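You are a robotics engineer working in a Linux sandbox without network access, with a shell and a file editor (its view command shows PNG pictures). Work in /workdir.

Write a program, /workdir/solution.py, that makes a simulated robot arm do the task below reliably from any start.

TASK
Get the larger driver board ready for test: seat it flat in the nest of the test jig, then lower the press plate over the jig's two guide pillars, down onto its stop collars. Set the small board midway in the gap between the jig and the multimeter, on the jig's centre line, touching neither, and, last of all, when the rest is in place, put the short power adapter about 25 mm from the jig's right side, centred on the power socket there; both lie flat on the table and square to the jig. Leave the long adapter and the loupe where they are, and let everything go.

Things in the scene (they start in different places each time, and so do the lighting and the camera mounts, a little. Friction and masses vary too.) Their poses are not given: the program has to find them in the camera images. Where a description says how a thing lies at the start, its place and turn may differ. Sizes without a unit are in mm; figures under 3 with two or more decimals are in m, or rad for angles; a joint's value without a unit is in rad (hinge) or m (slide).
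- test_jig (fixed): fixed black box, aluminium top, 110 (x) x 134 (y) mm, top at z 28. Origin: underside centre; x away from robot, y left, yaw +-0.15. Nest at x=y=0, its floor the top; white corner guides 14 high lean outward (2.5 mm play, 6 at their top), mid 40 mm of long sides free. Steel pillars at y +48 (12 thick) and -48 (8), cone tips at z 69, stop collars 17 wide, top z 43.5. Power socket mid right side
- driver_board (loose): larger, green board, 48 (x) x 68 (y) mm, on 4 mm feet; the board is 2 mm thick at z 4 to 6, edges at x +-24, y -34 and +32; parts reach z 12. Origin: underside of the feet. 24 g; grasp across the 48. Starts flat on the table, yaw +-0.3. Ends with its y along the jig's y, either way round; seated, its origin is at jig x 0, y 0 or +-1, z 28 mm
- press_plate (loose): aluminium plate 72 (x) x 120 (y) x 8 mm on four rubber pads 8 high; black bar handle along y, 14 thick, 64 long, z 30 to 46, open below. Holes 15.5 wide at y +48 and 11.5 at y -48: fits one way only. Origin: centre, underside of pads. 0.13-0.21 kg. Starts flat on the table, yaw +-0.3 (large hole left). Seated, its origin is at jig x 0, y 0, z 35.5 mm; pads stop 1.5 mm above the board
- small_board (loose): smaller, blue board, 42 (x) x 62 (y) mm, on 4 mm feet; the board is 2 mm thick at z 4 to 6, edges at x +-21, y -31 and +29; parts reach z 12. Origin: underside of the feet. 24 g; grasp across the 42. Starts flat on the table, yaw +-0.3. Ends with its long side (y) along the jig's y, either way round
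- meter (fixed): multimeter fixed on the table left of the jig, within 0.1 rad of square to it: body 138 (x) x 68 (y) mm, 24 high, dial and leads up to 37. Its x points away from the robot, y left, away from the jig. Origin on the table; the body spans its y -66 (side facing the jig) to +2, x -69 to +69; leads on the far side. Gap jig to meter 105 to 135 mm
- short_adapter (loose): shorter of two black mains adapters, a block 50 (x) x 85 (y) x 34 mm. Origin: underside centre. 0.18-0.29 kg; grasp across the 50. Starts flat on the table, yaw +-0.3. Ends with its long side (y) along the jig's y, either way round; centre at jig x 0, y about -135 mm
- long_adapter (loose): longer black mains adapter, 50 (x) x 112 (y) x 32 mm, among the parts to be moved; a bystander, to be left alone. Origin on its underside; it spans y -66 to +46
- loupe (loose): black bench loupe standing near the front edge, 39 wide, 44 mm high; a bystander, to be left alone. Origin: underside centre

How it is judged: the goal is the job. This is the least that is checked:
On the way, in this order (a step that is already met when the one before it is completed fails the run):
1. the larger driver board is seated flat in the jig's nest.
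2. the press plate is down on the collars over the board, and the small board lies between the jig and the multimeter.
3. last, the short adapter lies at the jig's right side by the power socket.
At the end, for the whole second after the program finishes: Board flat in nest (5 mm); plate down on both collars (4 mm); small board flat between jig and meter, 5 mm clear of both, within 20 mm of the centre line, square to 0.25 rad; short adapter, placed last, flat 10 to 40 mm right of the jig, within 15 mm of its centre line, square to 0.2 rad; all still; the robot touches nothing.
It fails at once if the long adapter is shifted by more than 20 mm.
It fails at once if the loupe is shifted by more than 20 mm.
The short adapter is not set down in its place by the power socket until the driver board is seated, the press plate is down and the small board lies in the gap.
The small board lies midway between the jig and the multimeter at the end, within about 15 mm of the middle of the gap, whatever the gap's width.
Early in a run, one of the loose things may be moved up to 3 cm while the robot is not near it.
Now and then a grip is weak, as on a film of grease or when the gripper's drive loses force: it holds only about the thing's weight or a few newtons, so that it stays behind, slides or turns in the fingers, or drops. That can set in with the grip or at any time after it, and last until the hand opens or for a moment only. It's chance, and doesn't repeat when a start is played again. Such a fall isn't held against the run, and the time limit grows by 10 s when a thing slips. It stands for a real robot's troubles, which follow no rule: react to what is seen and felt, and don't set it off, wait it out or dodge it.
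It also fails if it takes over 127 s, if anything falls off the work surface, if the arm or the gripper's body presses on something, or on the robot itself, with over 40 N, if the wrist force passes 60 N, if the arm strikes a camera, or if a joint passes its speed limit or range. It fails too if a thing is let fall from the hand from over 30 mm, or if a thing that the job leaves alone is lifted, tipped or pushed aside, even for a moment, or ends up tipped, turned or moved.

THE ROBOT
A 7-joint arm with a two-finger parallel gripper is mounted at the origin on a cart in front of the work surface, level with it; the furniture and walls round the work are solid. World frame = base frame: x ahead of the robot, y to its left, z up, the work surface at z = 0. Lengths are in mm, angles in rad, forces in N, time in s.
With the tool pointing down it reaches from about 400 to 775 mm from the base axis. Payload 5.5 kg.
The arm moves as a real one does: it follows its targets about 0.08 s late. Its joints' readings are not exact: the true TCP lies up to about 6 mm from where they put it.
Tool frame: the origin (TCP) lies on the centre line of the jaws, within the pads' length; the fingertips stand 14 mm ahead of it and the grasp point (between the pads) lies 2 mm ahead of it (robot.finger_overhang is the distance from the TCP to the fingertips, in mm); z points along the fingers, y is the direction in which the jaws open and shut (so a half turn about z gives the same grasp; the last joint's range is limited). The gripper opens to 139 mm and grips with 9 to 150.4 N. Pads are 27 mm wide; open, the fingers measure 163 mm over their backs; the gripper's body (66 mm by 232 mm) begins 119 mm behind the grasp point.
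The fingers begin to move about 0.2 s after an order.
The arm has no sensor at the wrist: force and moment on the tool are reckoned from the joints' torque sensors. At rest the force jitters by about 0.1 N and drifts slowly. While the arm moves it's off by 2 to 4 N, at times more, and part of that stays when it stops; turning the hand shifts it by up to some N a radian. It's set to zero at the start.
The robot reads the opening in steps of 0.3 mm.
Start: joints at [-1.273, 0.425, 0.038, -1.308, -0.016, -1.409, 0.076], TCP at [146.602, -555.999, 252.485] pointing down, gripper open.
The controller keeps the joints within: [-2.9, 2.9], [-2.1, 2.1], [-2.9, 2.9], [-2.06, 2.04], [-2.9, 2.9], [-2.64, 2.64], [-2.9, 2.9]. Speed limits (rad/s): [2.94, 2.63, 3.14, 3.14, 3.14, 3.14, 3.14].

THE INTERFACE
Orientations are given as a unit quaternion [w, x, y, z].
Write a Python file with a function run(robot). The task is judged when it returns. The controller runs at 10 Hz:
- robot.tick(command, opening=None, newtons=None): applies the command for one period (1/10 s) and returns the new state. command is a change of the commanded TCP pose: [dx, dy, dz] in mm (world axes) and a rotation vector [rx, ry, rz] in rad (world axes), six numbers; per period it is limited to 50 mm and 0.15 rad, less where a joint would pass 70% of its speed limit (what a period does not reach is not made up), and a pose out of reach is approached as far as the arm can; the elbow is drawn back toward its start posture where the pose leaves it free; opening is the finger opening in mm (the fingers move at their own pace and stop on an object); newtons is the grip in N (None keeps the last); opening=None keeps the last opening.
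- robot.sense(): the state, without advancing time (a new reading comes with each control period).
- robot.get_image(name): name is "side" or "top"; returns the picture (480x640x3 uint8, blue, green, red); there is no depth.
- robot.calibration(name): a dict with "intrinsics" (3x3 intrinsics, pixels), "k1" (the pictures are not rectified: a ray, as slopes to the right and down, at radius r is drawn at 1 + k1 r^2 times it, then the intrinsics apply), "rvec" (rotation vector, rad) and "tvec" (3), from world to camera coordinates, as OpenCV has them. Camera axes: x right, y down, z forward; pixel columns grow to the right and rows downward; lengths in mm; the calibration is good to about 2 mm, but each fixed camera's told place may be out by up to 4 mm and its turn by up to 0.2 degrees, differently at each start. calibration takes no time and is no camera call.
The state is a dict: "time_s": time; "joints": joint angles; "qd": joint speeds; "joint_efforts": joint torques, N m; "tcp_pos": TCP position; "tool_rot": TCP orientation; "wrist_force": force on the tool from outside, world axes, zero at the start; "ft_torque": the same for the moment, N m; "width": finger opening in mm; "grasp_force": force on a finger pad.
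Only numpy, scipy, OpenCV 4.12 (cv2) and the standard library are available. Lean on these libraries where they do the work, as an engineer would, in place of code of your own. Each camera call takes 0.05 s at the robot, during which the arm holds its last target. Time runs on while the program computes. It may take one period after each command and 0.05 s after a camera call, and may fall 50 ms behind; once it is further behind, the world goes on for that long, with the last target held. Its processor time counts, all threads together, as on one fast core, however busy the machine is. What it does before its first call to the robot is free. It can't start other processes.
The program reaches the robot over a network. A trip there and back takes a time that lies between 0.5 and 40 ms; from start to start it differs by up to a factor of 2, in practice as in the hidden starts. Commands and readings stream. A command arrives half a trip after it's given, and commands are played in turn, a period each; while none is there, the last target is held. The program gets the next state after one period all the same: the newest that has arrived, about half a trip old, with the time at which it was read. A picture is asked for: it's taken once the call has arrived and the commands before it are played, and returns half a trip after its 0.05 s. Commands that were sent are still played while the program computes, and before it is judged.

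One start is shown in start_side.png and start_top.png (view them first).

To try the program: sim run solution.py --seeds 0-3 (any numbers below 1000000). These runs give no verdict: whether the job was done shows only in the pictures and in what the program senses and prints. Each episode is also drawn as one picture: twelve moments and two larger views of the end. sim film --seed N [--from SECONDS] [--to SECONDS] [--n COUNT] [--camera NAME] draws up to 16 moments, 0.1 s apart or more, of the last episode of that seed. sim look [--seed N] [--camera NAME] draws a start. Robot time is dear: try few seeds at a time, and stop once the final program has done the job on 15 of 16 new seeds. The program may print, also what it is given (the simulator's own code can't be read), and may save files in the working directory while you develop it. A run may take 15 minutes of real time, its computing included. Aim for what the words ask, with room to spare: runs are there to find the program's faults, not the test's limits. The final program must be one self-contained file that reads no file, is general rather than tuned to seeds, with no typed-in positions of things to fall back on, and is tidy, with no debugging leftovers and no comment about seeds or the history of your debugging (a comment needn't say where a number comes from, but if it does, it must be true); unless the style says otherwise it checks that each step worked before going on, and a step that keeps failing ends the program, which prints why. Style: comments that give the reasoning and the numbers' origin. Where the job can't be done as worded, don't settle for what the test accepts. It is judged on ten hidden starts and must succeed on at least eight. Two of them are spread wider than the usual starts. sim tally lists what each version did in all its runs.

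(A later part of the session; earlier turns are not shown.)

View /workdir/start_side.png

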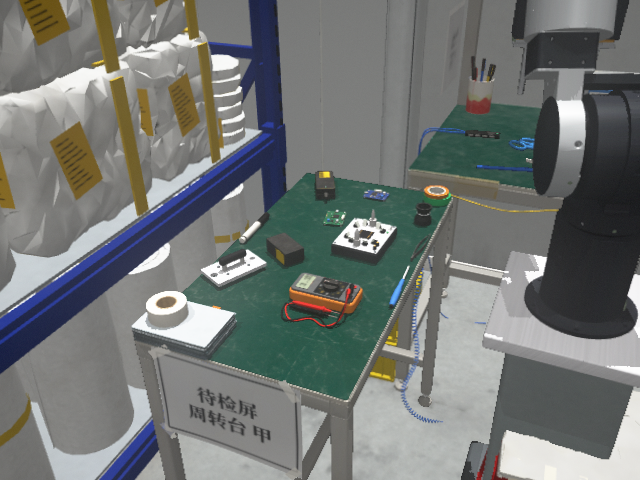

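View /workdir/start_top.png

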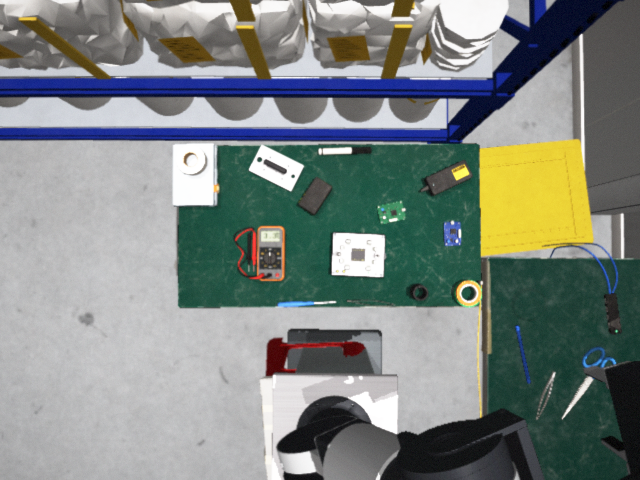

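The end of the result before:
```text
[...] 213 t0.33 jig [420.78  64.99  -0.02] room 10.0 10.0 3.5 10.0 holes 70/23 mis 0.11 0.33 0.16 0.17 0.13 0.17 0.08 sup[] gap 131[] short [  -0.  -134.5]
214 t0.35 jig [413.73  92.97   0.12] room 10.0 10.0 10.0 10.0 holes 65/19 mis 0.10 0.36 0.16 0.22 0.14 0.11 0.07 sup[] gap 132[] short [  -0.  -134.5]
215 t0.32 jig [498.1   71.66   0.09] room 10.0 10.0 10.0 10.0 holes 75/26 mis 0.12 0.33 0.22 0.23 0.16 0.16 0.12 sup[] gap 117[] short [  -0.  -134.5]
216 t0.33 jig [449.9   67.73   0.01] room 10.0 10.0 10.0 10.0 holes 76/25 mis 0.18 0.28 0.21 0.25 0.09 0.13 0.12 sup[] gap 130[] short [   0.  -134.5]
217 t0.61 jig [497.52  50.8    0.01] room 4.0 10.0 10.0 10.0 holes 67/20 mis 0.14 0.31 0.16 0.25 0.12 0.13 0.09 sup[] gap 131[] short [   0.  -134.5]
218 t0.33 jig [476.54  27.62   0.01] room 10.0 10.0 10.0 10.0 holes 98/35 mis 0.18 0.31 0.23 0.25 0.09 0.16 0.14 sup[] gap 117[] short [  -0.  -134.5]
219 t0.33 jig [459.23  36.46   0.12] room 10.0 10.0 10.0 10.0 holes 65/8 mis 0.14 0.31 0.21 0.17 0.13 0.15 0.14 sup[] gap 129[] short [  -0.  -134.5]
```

```bash
cd /workdir; python3 -c "
import cv2,numpy as np
L=[cv2.imread(f'/tmp/v{s}.png') for s in (103,120,146,155,136,184,208)]
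L.append(cv2.resize(cv2.imread('data/look/134.png')[130:330,160:516],(960,540)))
cv2.imwrite('/tmp/a.png',np.vstack([np.hstack(L[i:i+2]) for i in range(0,8,2)]))"
```

View /tmp/a.png

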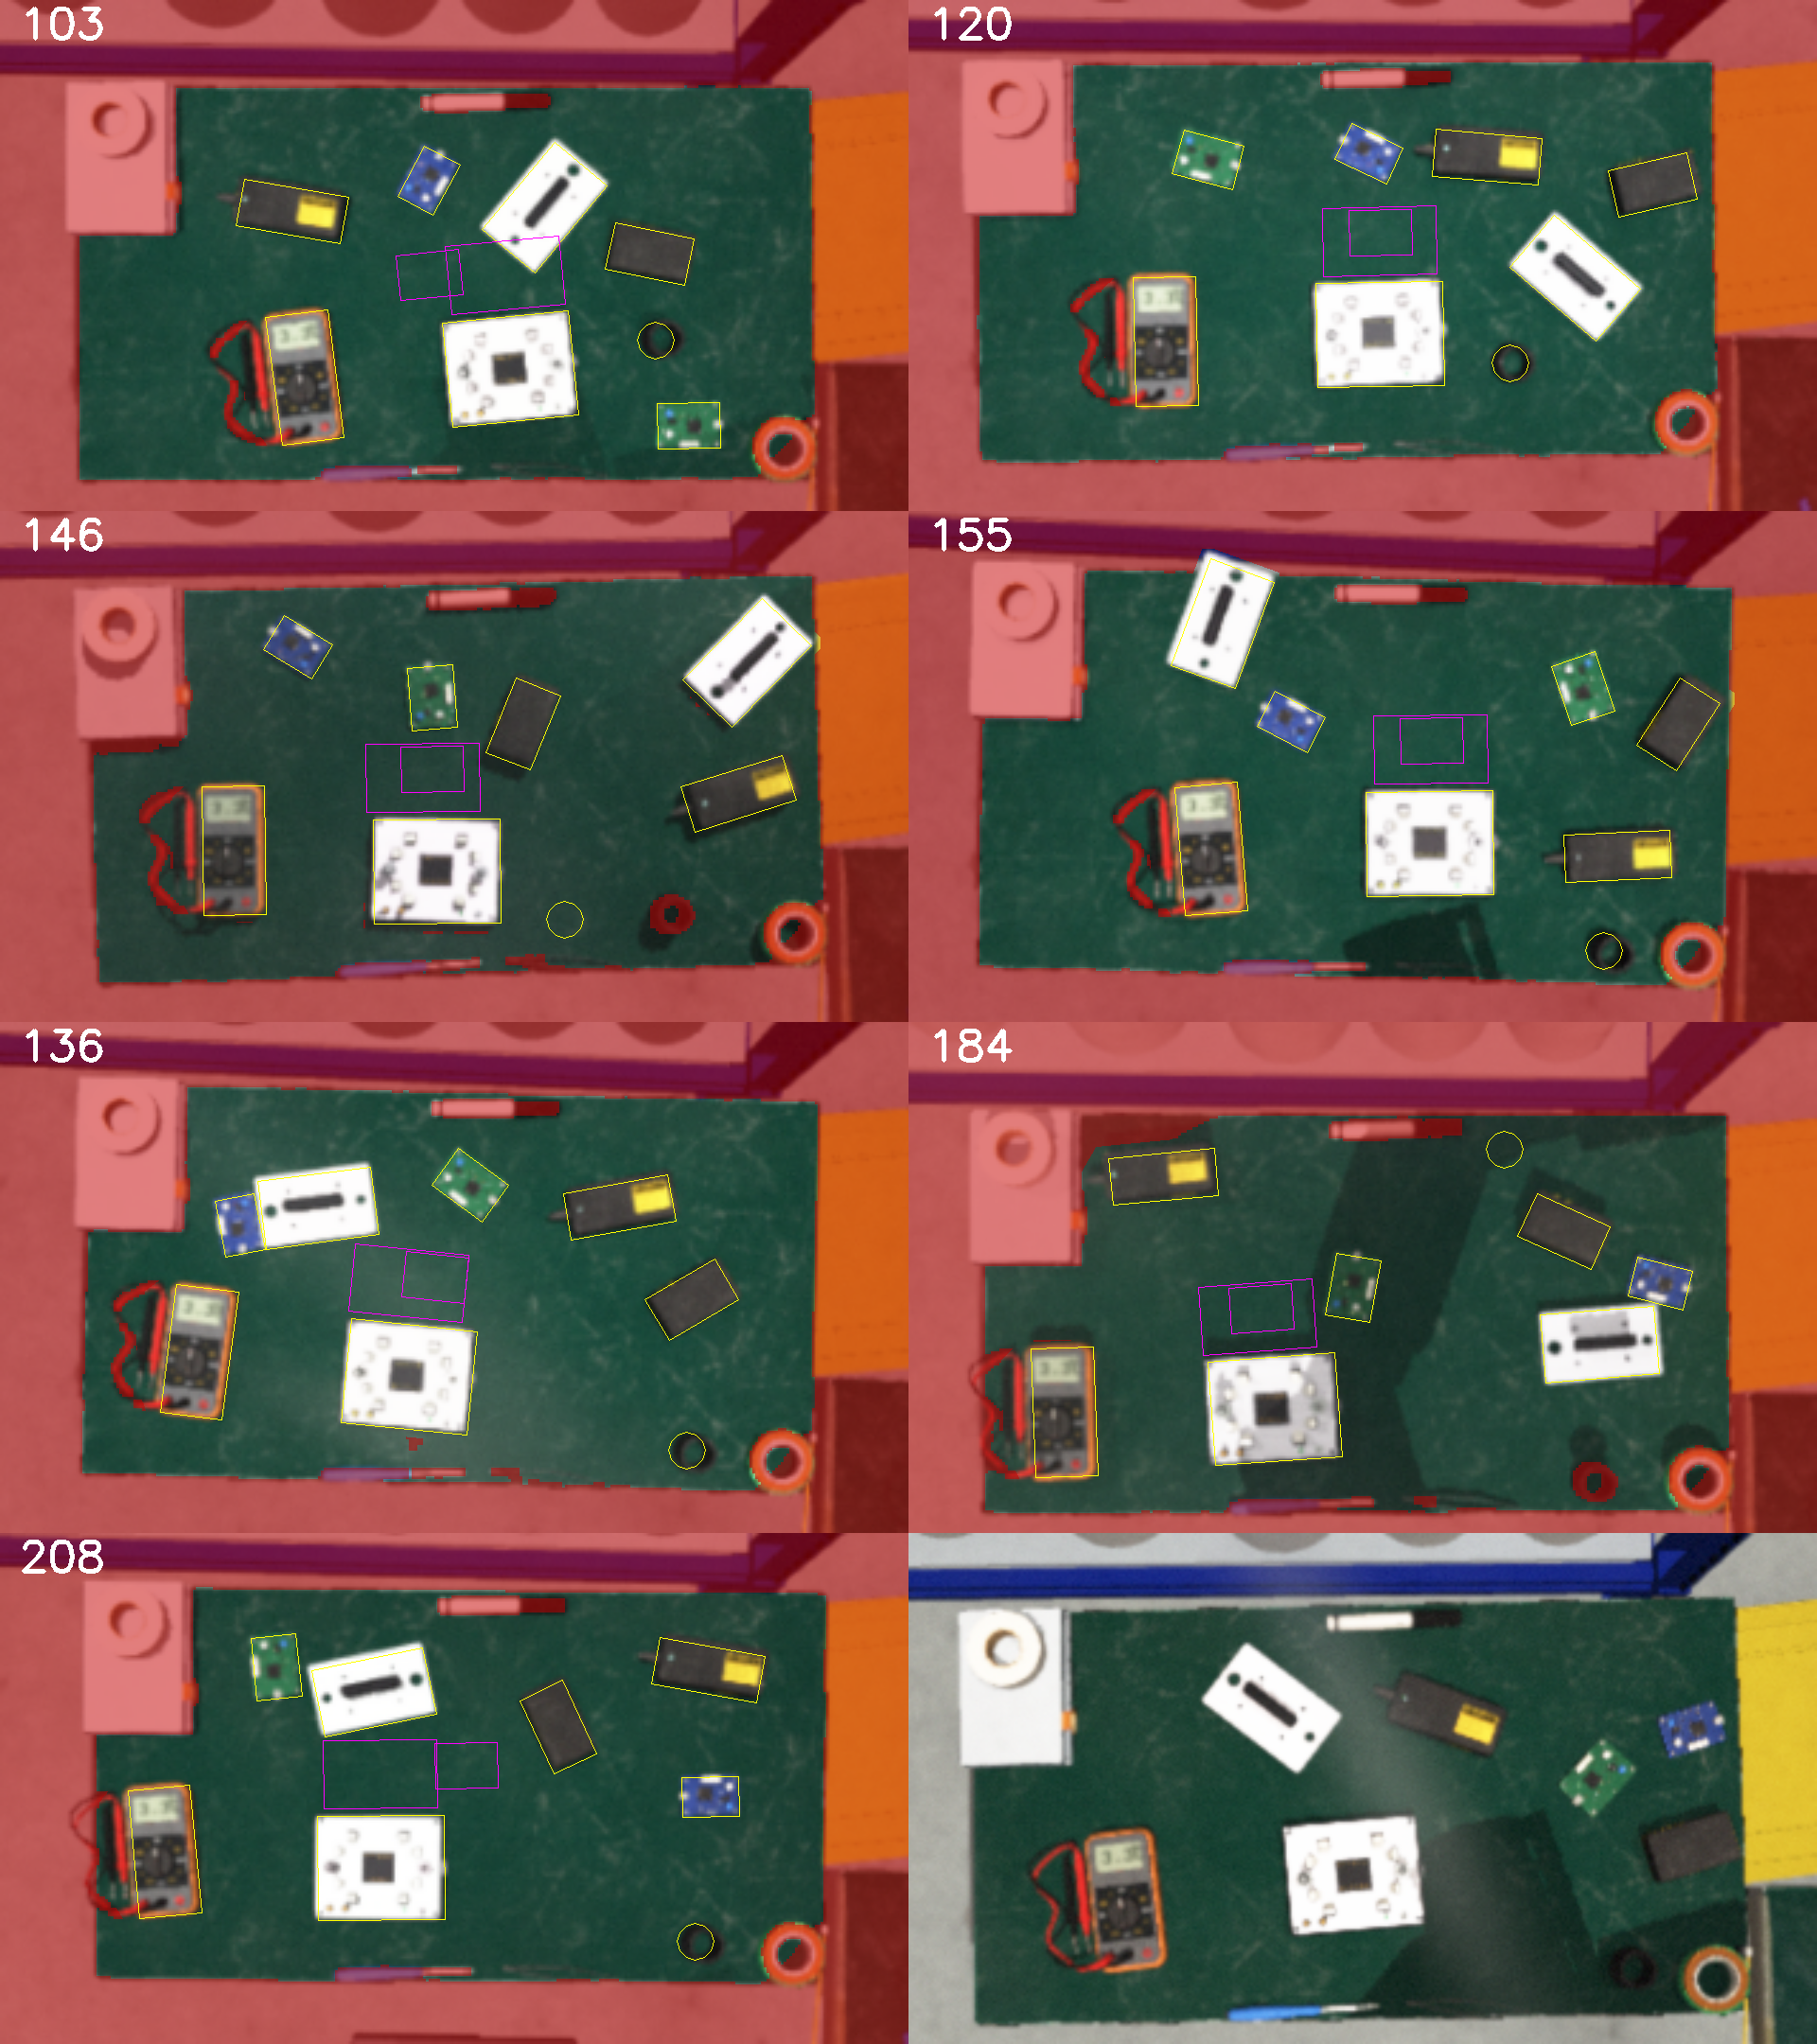

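```bash
cd /workdir; cat > dev/ed.py <<'E'
def edit(*pairs):
    s=open('/workdir/solution.py').read()
    for a,b in pairs:
        if isinstance(a,tuple):
            i=s.index(a[0]); j=s.index(a[1],i); s=s[:i]+b+s[j:]
        else:
            assert s.count(a)==1,(s.count(a),a); s=s.replace(a,b)
    open('/workdir/solution.py','w').write(s)
E
PYTHONPATH=dev python3 - <<'E'
from ed import edit
edit((("def bench_mask(","def make_templates"),'''def bench_mask(camera):
    """Returns the cells that show bare mat, and the bench top as the hull of those."""
    blue, green, red = cv2.split(cv2.GaussianBlur(camera.plan_view(0), (0, 0), 0.7))
    # Green stays above red both in deep shadow and under a veil of glare.
    mat = (green - red > 3 + 0.08 * green) & (blue < green + 3)
    _, labels, stats, _ = cv2.connectedComponentsWithStats(
        cv2.morphologyEx(mat.astype(np.uint8), cv2.MORPH_OPEN, np.ones((5, 5))))
    largest = labels == 1 + np.argmax(stats[1:, cv2.CC_STAT_AREA])
    bench = np.zeros(mat.shape, np.uint8)
    cv2.fillConvexPoly(bench, cv2.convexHull(cv2.findNonZero(largest.astype(np.uint8))), 1)
    return mat & (bench > 0), bench > 0


'''),
('each with its pixel weights."""','with masks of it and of a rim round it."""'),
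(("        rim = cv2.dilate(covered","    return templates"),'''        grown = cv2.dilate(covered.astype(np.uint8), np.ones((3, 3)), iterations=2)
        inside = cv2.erode(grown, np.ones((3, 3)), iterations=3)
        small = cv2.resize(canvas, (size, size), interpolation=cv2.INTER_AREA)
        templates.append((yaw, features(cv2.GaussianBlur(small, (0, 0), 0.9)),
                          np.float32(inside), np.float32(grown - inside)))
'''),
('''def search(camera, name, templates, allowed, count):
    """The best few distinct poses of a thing on the table, by weighted squared difference."""''',
'''def search(camera, name, templates, allowed, count, rim_weight):
    """The best few distinct poses of a thing in the plan view, by squared difference from
    its templates. The rim shows mat, so it must not count for a thing lying on another."""'''),
(("    costs = []\n","    costs = np.roll"),'''    costs = []
    for _, template, inside, rim in templates:
        weight = (inside + rim_weight * rim) / (inside + rim_weight * rim).sum()
        weighted = template * weight[..., None]
        kernel = transform(weight)
        cross = sum(correlate(spectra[c], transform(weighted[..., c])) for c in range(3))
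        cost = invert(correlate(spectra[3], kernel) - 2 * cross) + (weighted * template).sum()
        # Most of an even change of colour is forgiven, for things in shadow or glare.
        for c in range(3):
            cost -= 0.85 * (invert(correlate(spectra[c], kernel)) - weighted[..., c].sum()) ** 2
        costs.append(cost)
'''),
(("    def correlate(spectrum","    def invert"),'''    def transform(kernel):
        padded = np.zeros((rows, columns), np.float32)
        padded[:len(kernel), :len(kernel)] = kernel
        return cv2.dft(padded)

    def correlate(spectrum, kernel):
        return cv2.mulSpectrums(spectrum, kernel, 0, conjB=True)

'''),
('''        return (self.seen - gain * drawn) / scale, gain / scale''',
'''        difference = self.seen - gain * drawn
        difference -= 0.7 * cv2.GaussianBlur(difference, (0, 0), 6)     # glare and tint
        return difference / scale, gain / scale'''),
("free=(0, 1, 3), rounds=6):","free=(0, 1, 3)):"),
("    for _ in range(rounds):\n        slopes, errors = [], []\n","""    for turn in range(16):
        slopes, errors = [], []
        outlier = max(10 * 0.6 ** turn, 1)      # wide at first, while the edges are still off
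"""),
("keepdims=True) / 0.3)","keepdims=True) / outlier)"),
("if np.abs(change).max() < 0.1:","if outlier == 1 and np.abs(change).max() < 0.06:"),
("bench_mask(features(self.top.plan_view(0)))[1]","bench_mask(self.top)[1]"),
("bench_mask(features(self.top.plan_view(0)))[0]","bench_mask(self.top)[0]"),
("{}, rounds=14)[1]","{})[1]"),
("self.poses, rounds=10)","self.poses)"),("range(6), rounds=10)","range(6))"),
("""        self.find(LONG, 1)
        self.poses[LOUPE] = search(self.top, LOUPE, self.templates[LOUPE], self.bench, 1)[0]
        for name in (PLATE, DRIVER, SMALL, SHORT):""","""        for name in (LONG, PLATE, DRIVER, SMALL, SHORT):"""),
("""                self.find(name, 2, expected.get(name))
""","""                self.find(name, expected.get(name))
        # The loupe has few features, so it is sought last, where nothing else lies.
        free = self.bench & ~self.known_area(12)[::int(CELL), ::int(CELL)]
        self.poses[LOUPE] = search(self.top, LOUPE, self.templates[LOUPE], free, 1, 1)[0]
"""),
("""            self.find(name, 1)
""","""            pose = search(self.top, name, templates[name], self.bench, 1, 0.5)[0]
            misfit, self.poses[name] = fit([self.top], name, pose, {})
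            if misfit > self.FOUND:
                raise Failure(f"can't find the {name}")
"""),
(("    def find(self, name","        if misfit > self.FOUND:\n            raise Failure(f\"can't find the {name} lying"),'''    def candidates(self, name, expected):
        """Yields (misfit, pose), the likeliest explanations first."""
        if expected is not None:
            yield self.fit_in_space(name, expected)
        for rim_weight in (0.5, 0):
            for pose in search(self.top, name, self.templates[name], self.bench, 3, rim_weight):
                misfit, pose = fit([self.top], name, pose, self.poses)
                if misfit < 1 and self.support(name, pose):
                    misfit, pose = self.fit_on_top(name, pose)
                yield misfit, pose

    def find(self, name, expected):
        misfit, pose = math.inf, None
        for candidate in self.candidates(name, expected):
            if candidate[0] < misfit:
                misfit, pose = candidate
            if misfit < self.CERTAIN:
                break
'''),
("    FOUND = 0.7         # misfits: 0.1 to 0.4 for a thing that is there, 1 and more if not\n","    CERTAIN, FOUND = 0.4, 0.7   # misfits at which to stop searching, and to accept the best\n"),
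(("        known = np.zeros_like(other)","    def heights"),'''        return (other > 0) & ~self.known_area(6)

    def known_area(self, margin):
        """Map of the table that the things found so far hide from the top camera."""
        known = np.zeros(AREA_SIZE, np.uint8)
        for name, pose in self.poses.items():
            fill(known, self.top.along_ray(place(CORNERS[name], pose), 0), 1)
        return cv2.dilate(known, np.ones((2 * margin + 1,) * 2)) > 0

'''),
('''    def along_ray(self, point, z):
        """The point at height z that this camera can't tell from the given one."""
        ray = point - self.centre
        return self.centre + ray * (z - self.centre[2]) / ray[2]''','''    def along_ray(self, points, z):
        """The points at height z that this camera can't tell from the given ones."""
        rays = points - self.centre
        return self.centre + rays * (z - self.centre[2]) / rays[..., 2:]'''),
(("def footprint(","def overlap"),'''def footprint(name, pose, margin=0.0):
    """Outline of the whole thing on the table, grown by about the margin."""
    corners = CORNERS[name].copy()
    corners[:, :2] *= 1 + margin / np.abs(corners[:, :2]).max(0)
    return cv2.convexHull(place(corners, pose)[:, :2].astype(np.float32))[:, 0]


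'''),
)
E
cat > dev/t3.py <<'E'
exec(open('dev/t2.py').read().split("tiles=[]")[0])
rng=np.random.default_rng(0)
M={n:[] for n in MODELS};W={n:[] for n in MODELS};C={n:[] for n in MODELS};Y=[];tiles=[];TT=[]
for s,r in cases():
    try:
        j=Job(r); sc=j.scene=Scene(r,T);t=time.process_time(); sc.look({});TT.append(time.process_time()-t)
    except Failure as e: print(s,e);continue
    P=sc.poses;Y.append(P[JIG][3])
    if any(sc.support(n,P[n]) for n in P): print(s,[(n,sc.support(n,P[n]),P[n]) for n in P if sc.support(n,P[n])])
    for n in MODELS:
        if n==LOUPE: continue
        o={k:v for k,v in P.items() if k!=n}
        m,q=fit([sc.top],n,P[n]+flat(*rng.uniform(-3,3,2),rng.uniform(-.08,.08)),o);M[n].append(m);C[n].append((q-P[n])[[0,1,3]]*[1,1,100])
        if s<16 or s%4==0: W[n].append(min(fit([sc.top],n,p,o)[0] for p in search(sc.top,n,T[n],sc.bench,3,.5)[1:]))
    c=((P[LOUPE][:2]-AREA_ORIGIN)/3).astype(int);pv=np.clip(sc.top.plan_view(44),0,255).astype(np.uint8)
    t=cv2.resize(np.clip(cv2.getRectSubPix(pv,(26,26),(float(c[1]),float(c[0])))*2.,0,255).astype(np.uint8),(104,104));cv2.circle(t,(52,52),26,(0,255,255));tiles.append(t)
    inner=cv2.erode(sc.bench.astype(np.uint8),np.ones((25,25))).repeat(3,0).repeat(3,1)>0; inner[:,700:]=0; inner[:140,:170]=0
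    if (sc.clutter&inner).sum()>60: print(s,'clutter',(sc.clutter&inner).sum())
for n in M:
    if M[n]: print(n,'true',np.percentile(M[n],[50,95,100]),'wrong',np.percentile(W[n],[0,10,50]),'conv',np.std(C[n],0),np.abs(C[n]).max(0))
print(np.sort(Y)[::4],np.percentile(TT,[50,100]))
tiles+=[tiles[0]*0]*(136-len(tiles))
cv2.imwrite('/tmp/a.png',np.vstack([np.hstack(tiles[i:i+17]) for i in range(0,136,17)]))
E
python3 dev/t3.py
```

View /tmp/a.png

```text
1 clutter 733
5 clutter 1109
7 clutter 64
8 clutter 1744
13 clutter 630
103 clutter 176
107 clutter 1363
111 clutter 467
128 clutter 639
130 clutter 1521
139 clutter 639
147 clutter 440
155 clutter 412
166 clutter 927
173 clutter 384
177 clutter 3603
179 clutter 252
182 clutter 156
189 clutter 186
195 clutter 412
202 clutter 585
207 clutter 441
test jig true [0.17 0.23 0.25] wrong [0.4  0.4  0.42] conv [0.13 0.1  0.57] [0.77 0.56 2.7 ]
multimeter true [0.45 0.51 0.55] wrong [0.4  0.48 0.73] conv [0.03 0.03 0.07] [0.13 0.08 0.31]
long adapter true [0.27 0.36 0.41] wrong [0.22 0.27 0.5 ] conv [0.08 0.07 0.19] [0.42 0.45 0.88]
driver board true [0.24 0.31 0.34] wrong [1.5  4.25 5.1 ] conv [0.02 0.02 0.09] [0.1  0.06 0.33]
press plate true [0.13 0.19 0.22] wrong [0.5  0.51 0.53] conv [0.04 0.05 0.08] [0.11 0.17 0.46]
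small board true [0.16 0.22 0.28] wrong [3.79 4.95 5.94] conv [0.02 0.02 0.14] [0.08 0.06 0.63]
short adapter true [0.22 0.34 0.5 ] wrong [0.21 1.22 3.19] conv [0.18 0.17 1.05] [0.72 0.57 5.74]
[-0.17 -0.15 -0.14 -0.13 -0.12 -0.12 -0.11 -0.11 -0.1  -0.1  -0.09 -0.08 -0.07 -0.06 -0.04 -0.03 -0.02 -0.01 -0.01 -0.    0.01  0.02  0.03  0.04  0.04  0.05  0.06  0.08  0.08  0.09  0.1   0.11  0.11
  0.13] [0.3  0.46]
```

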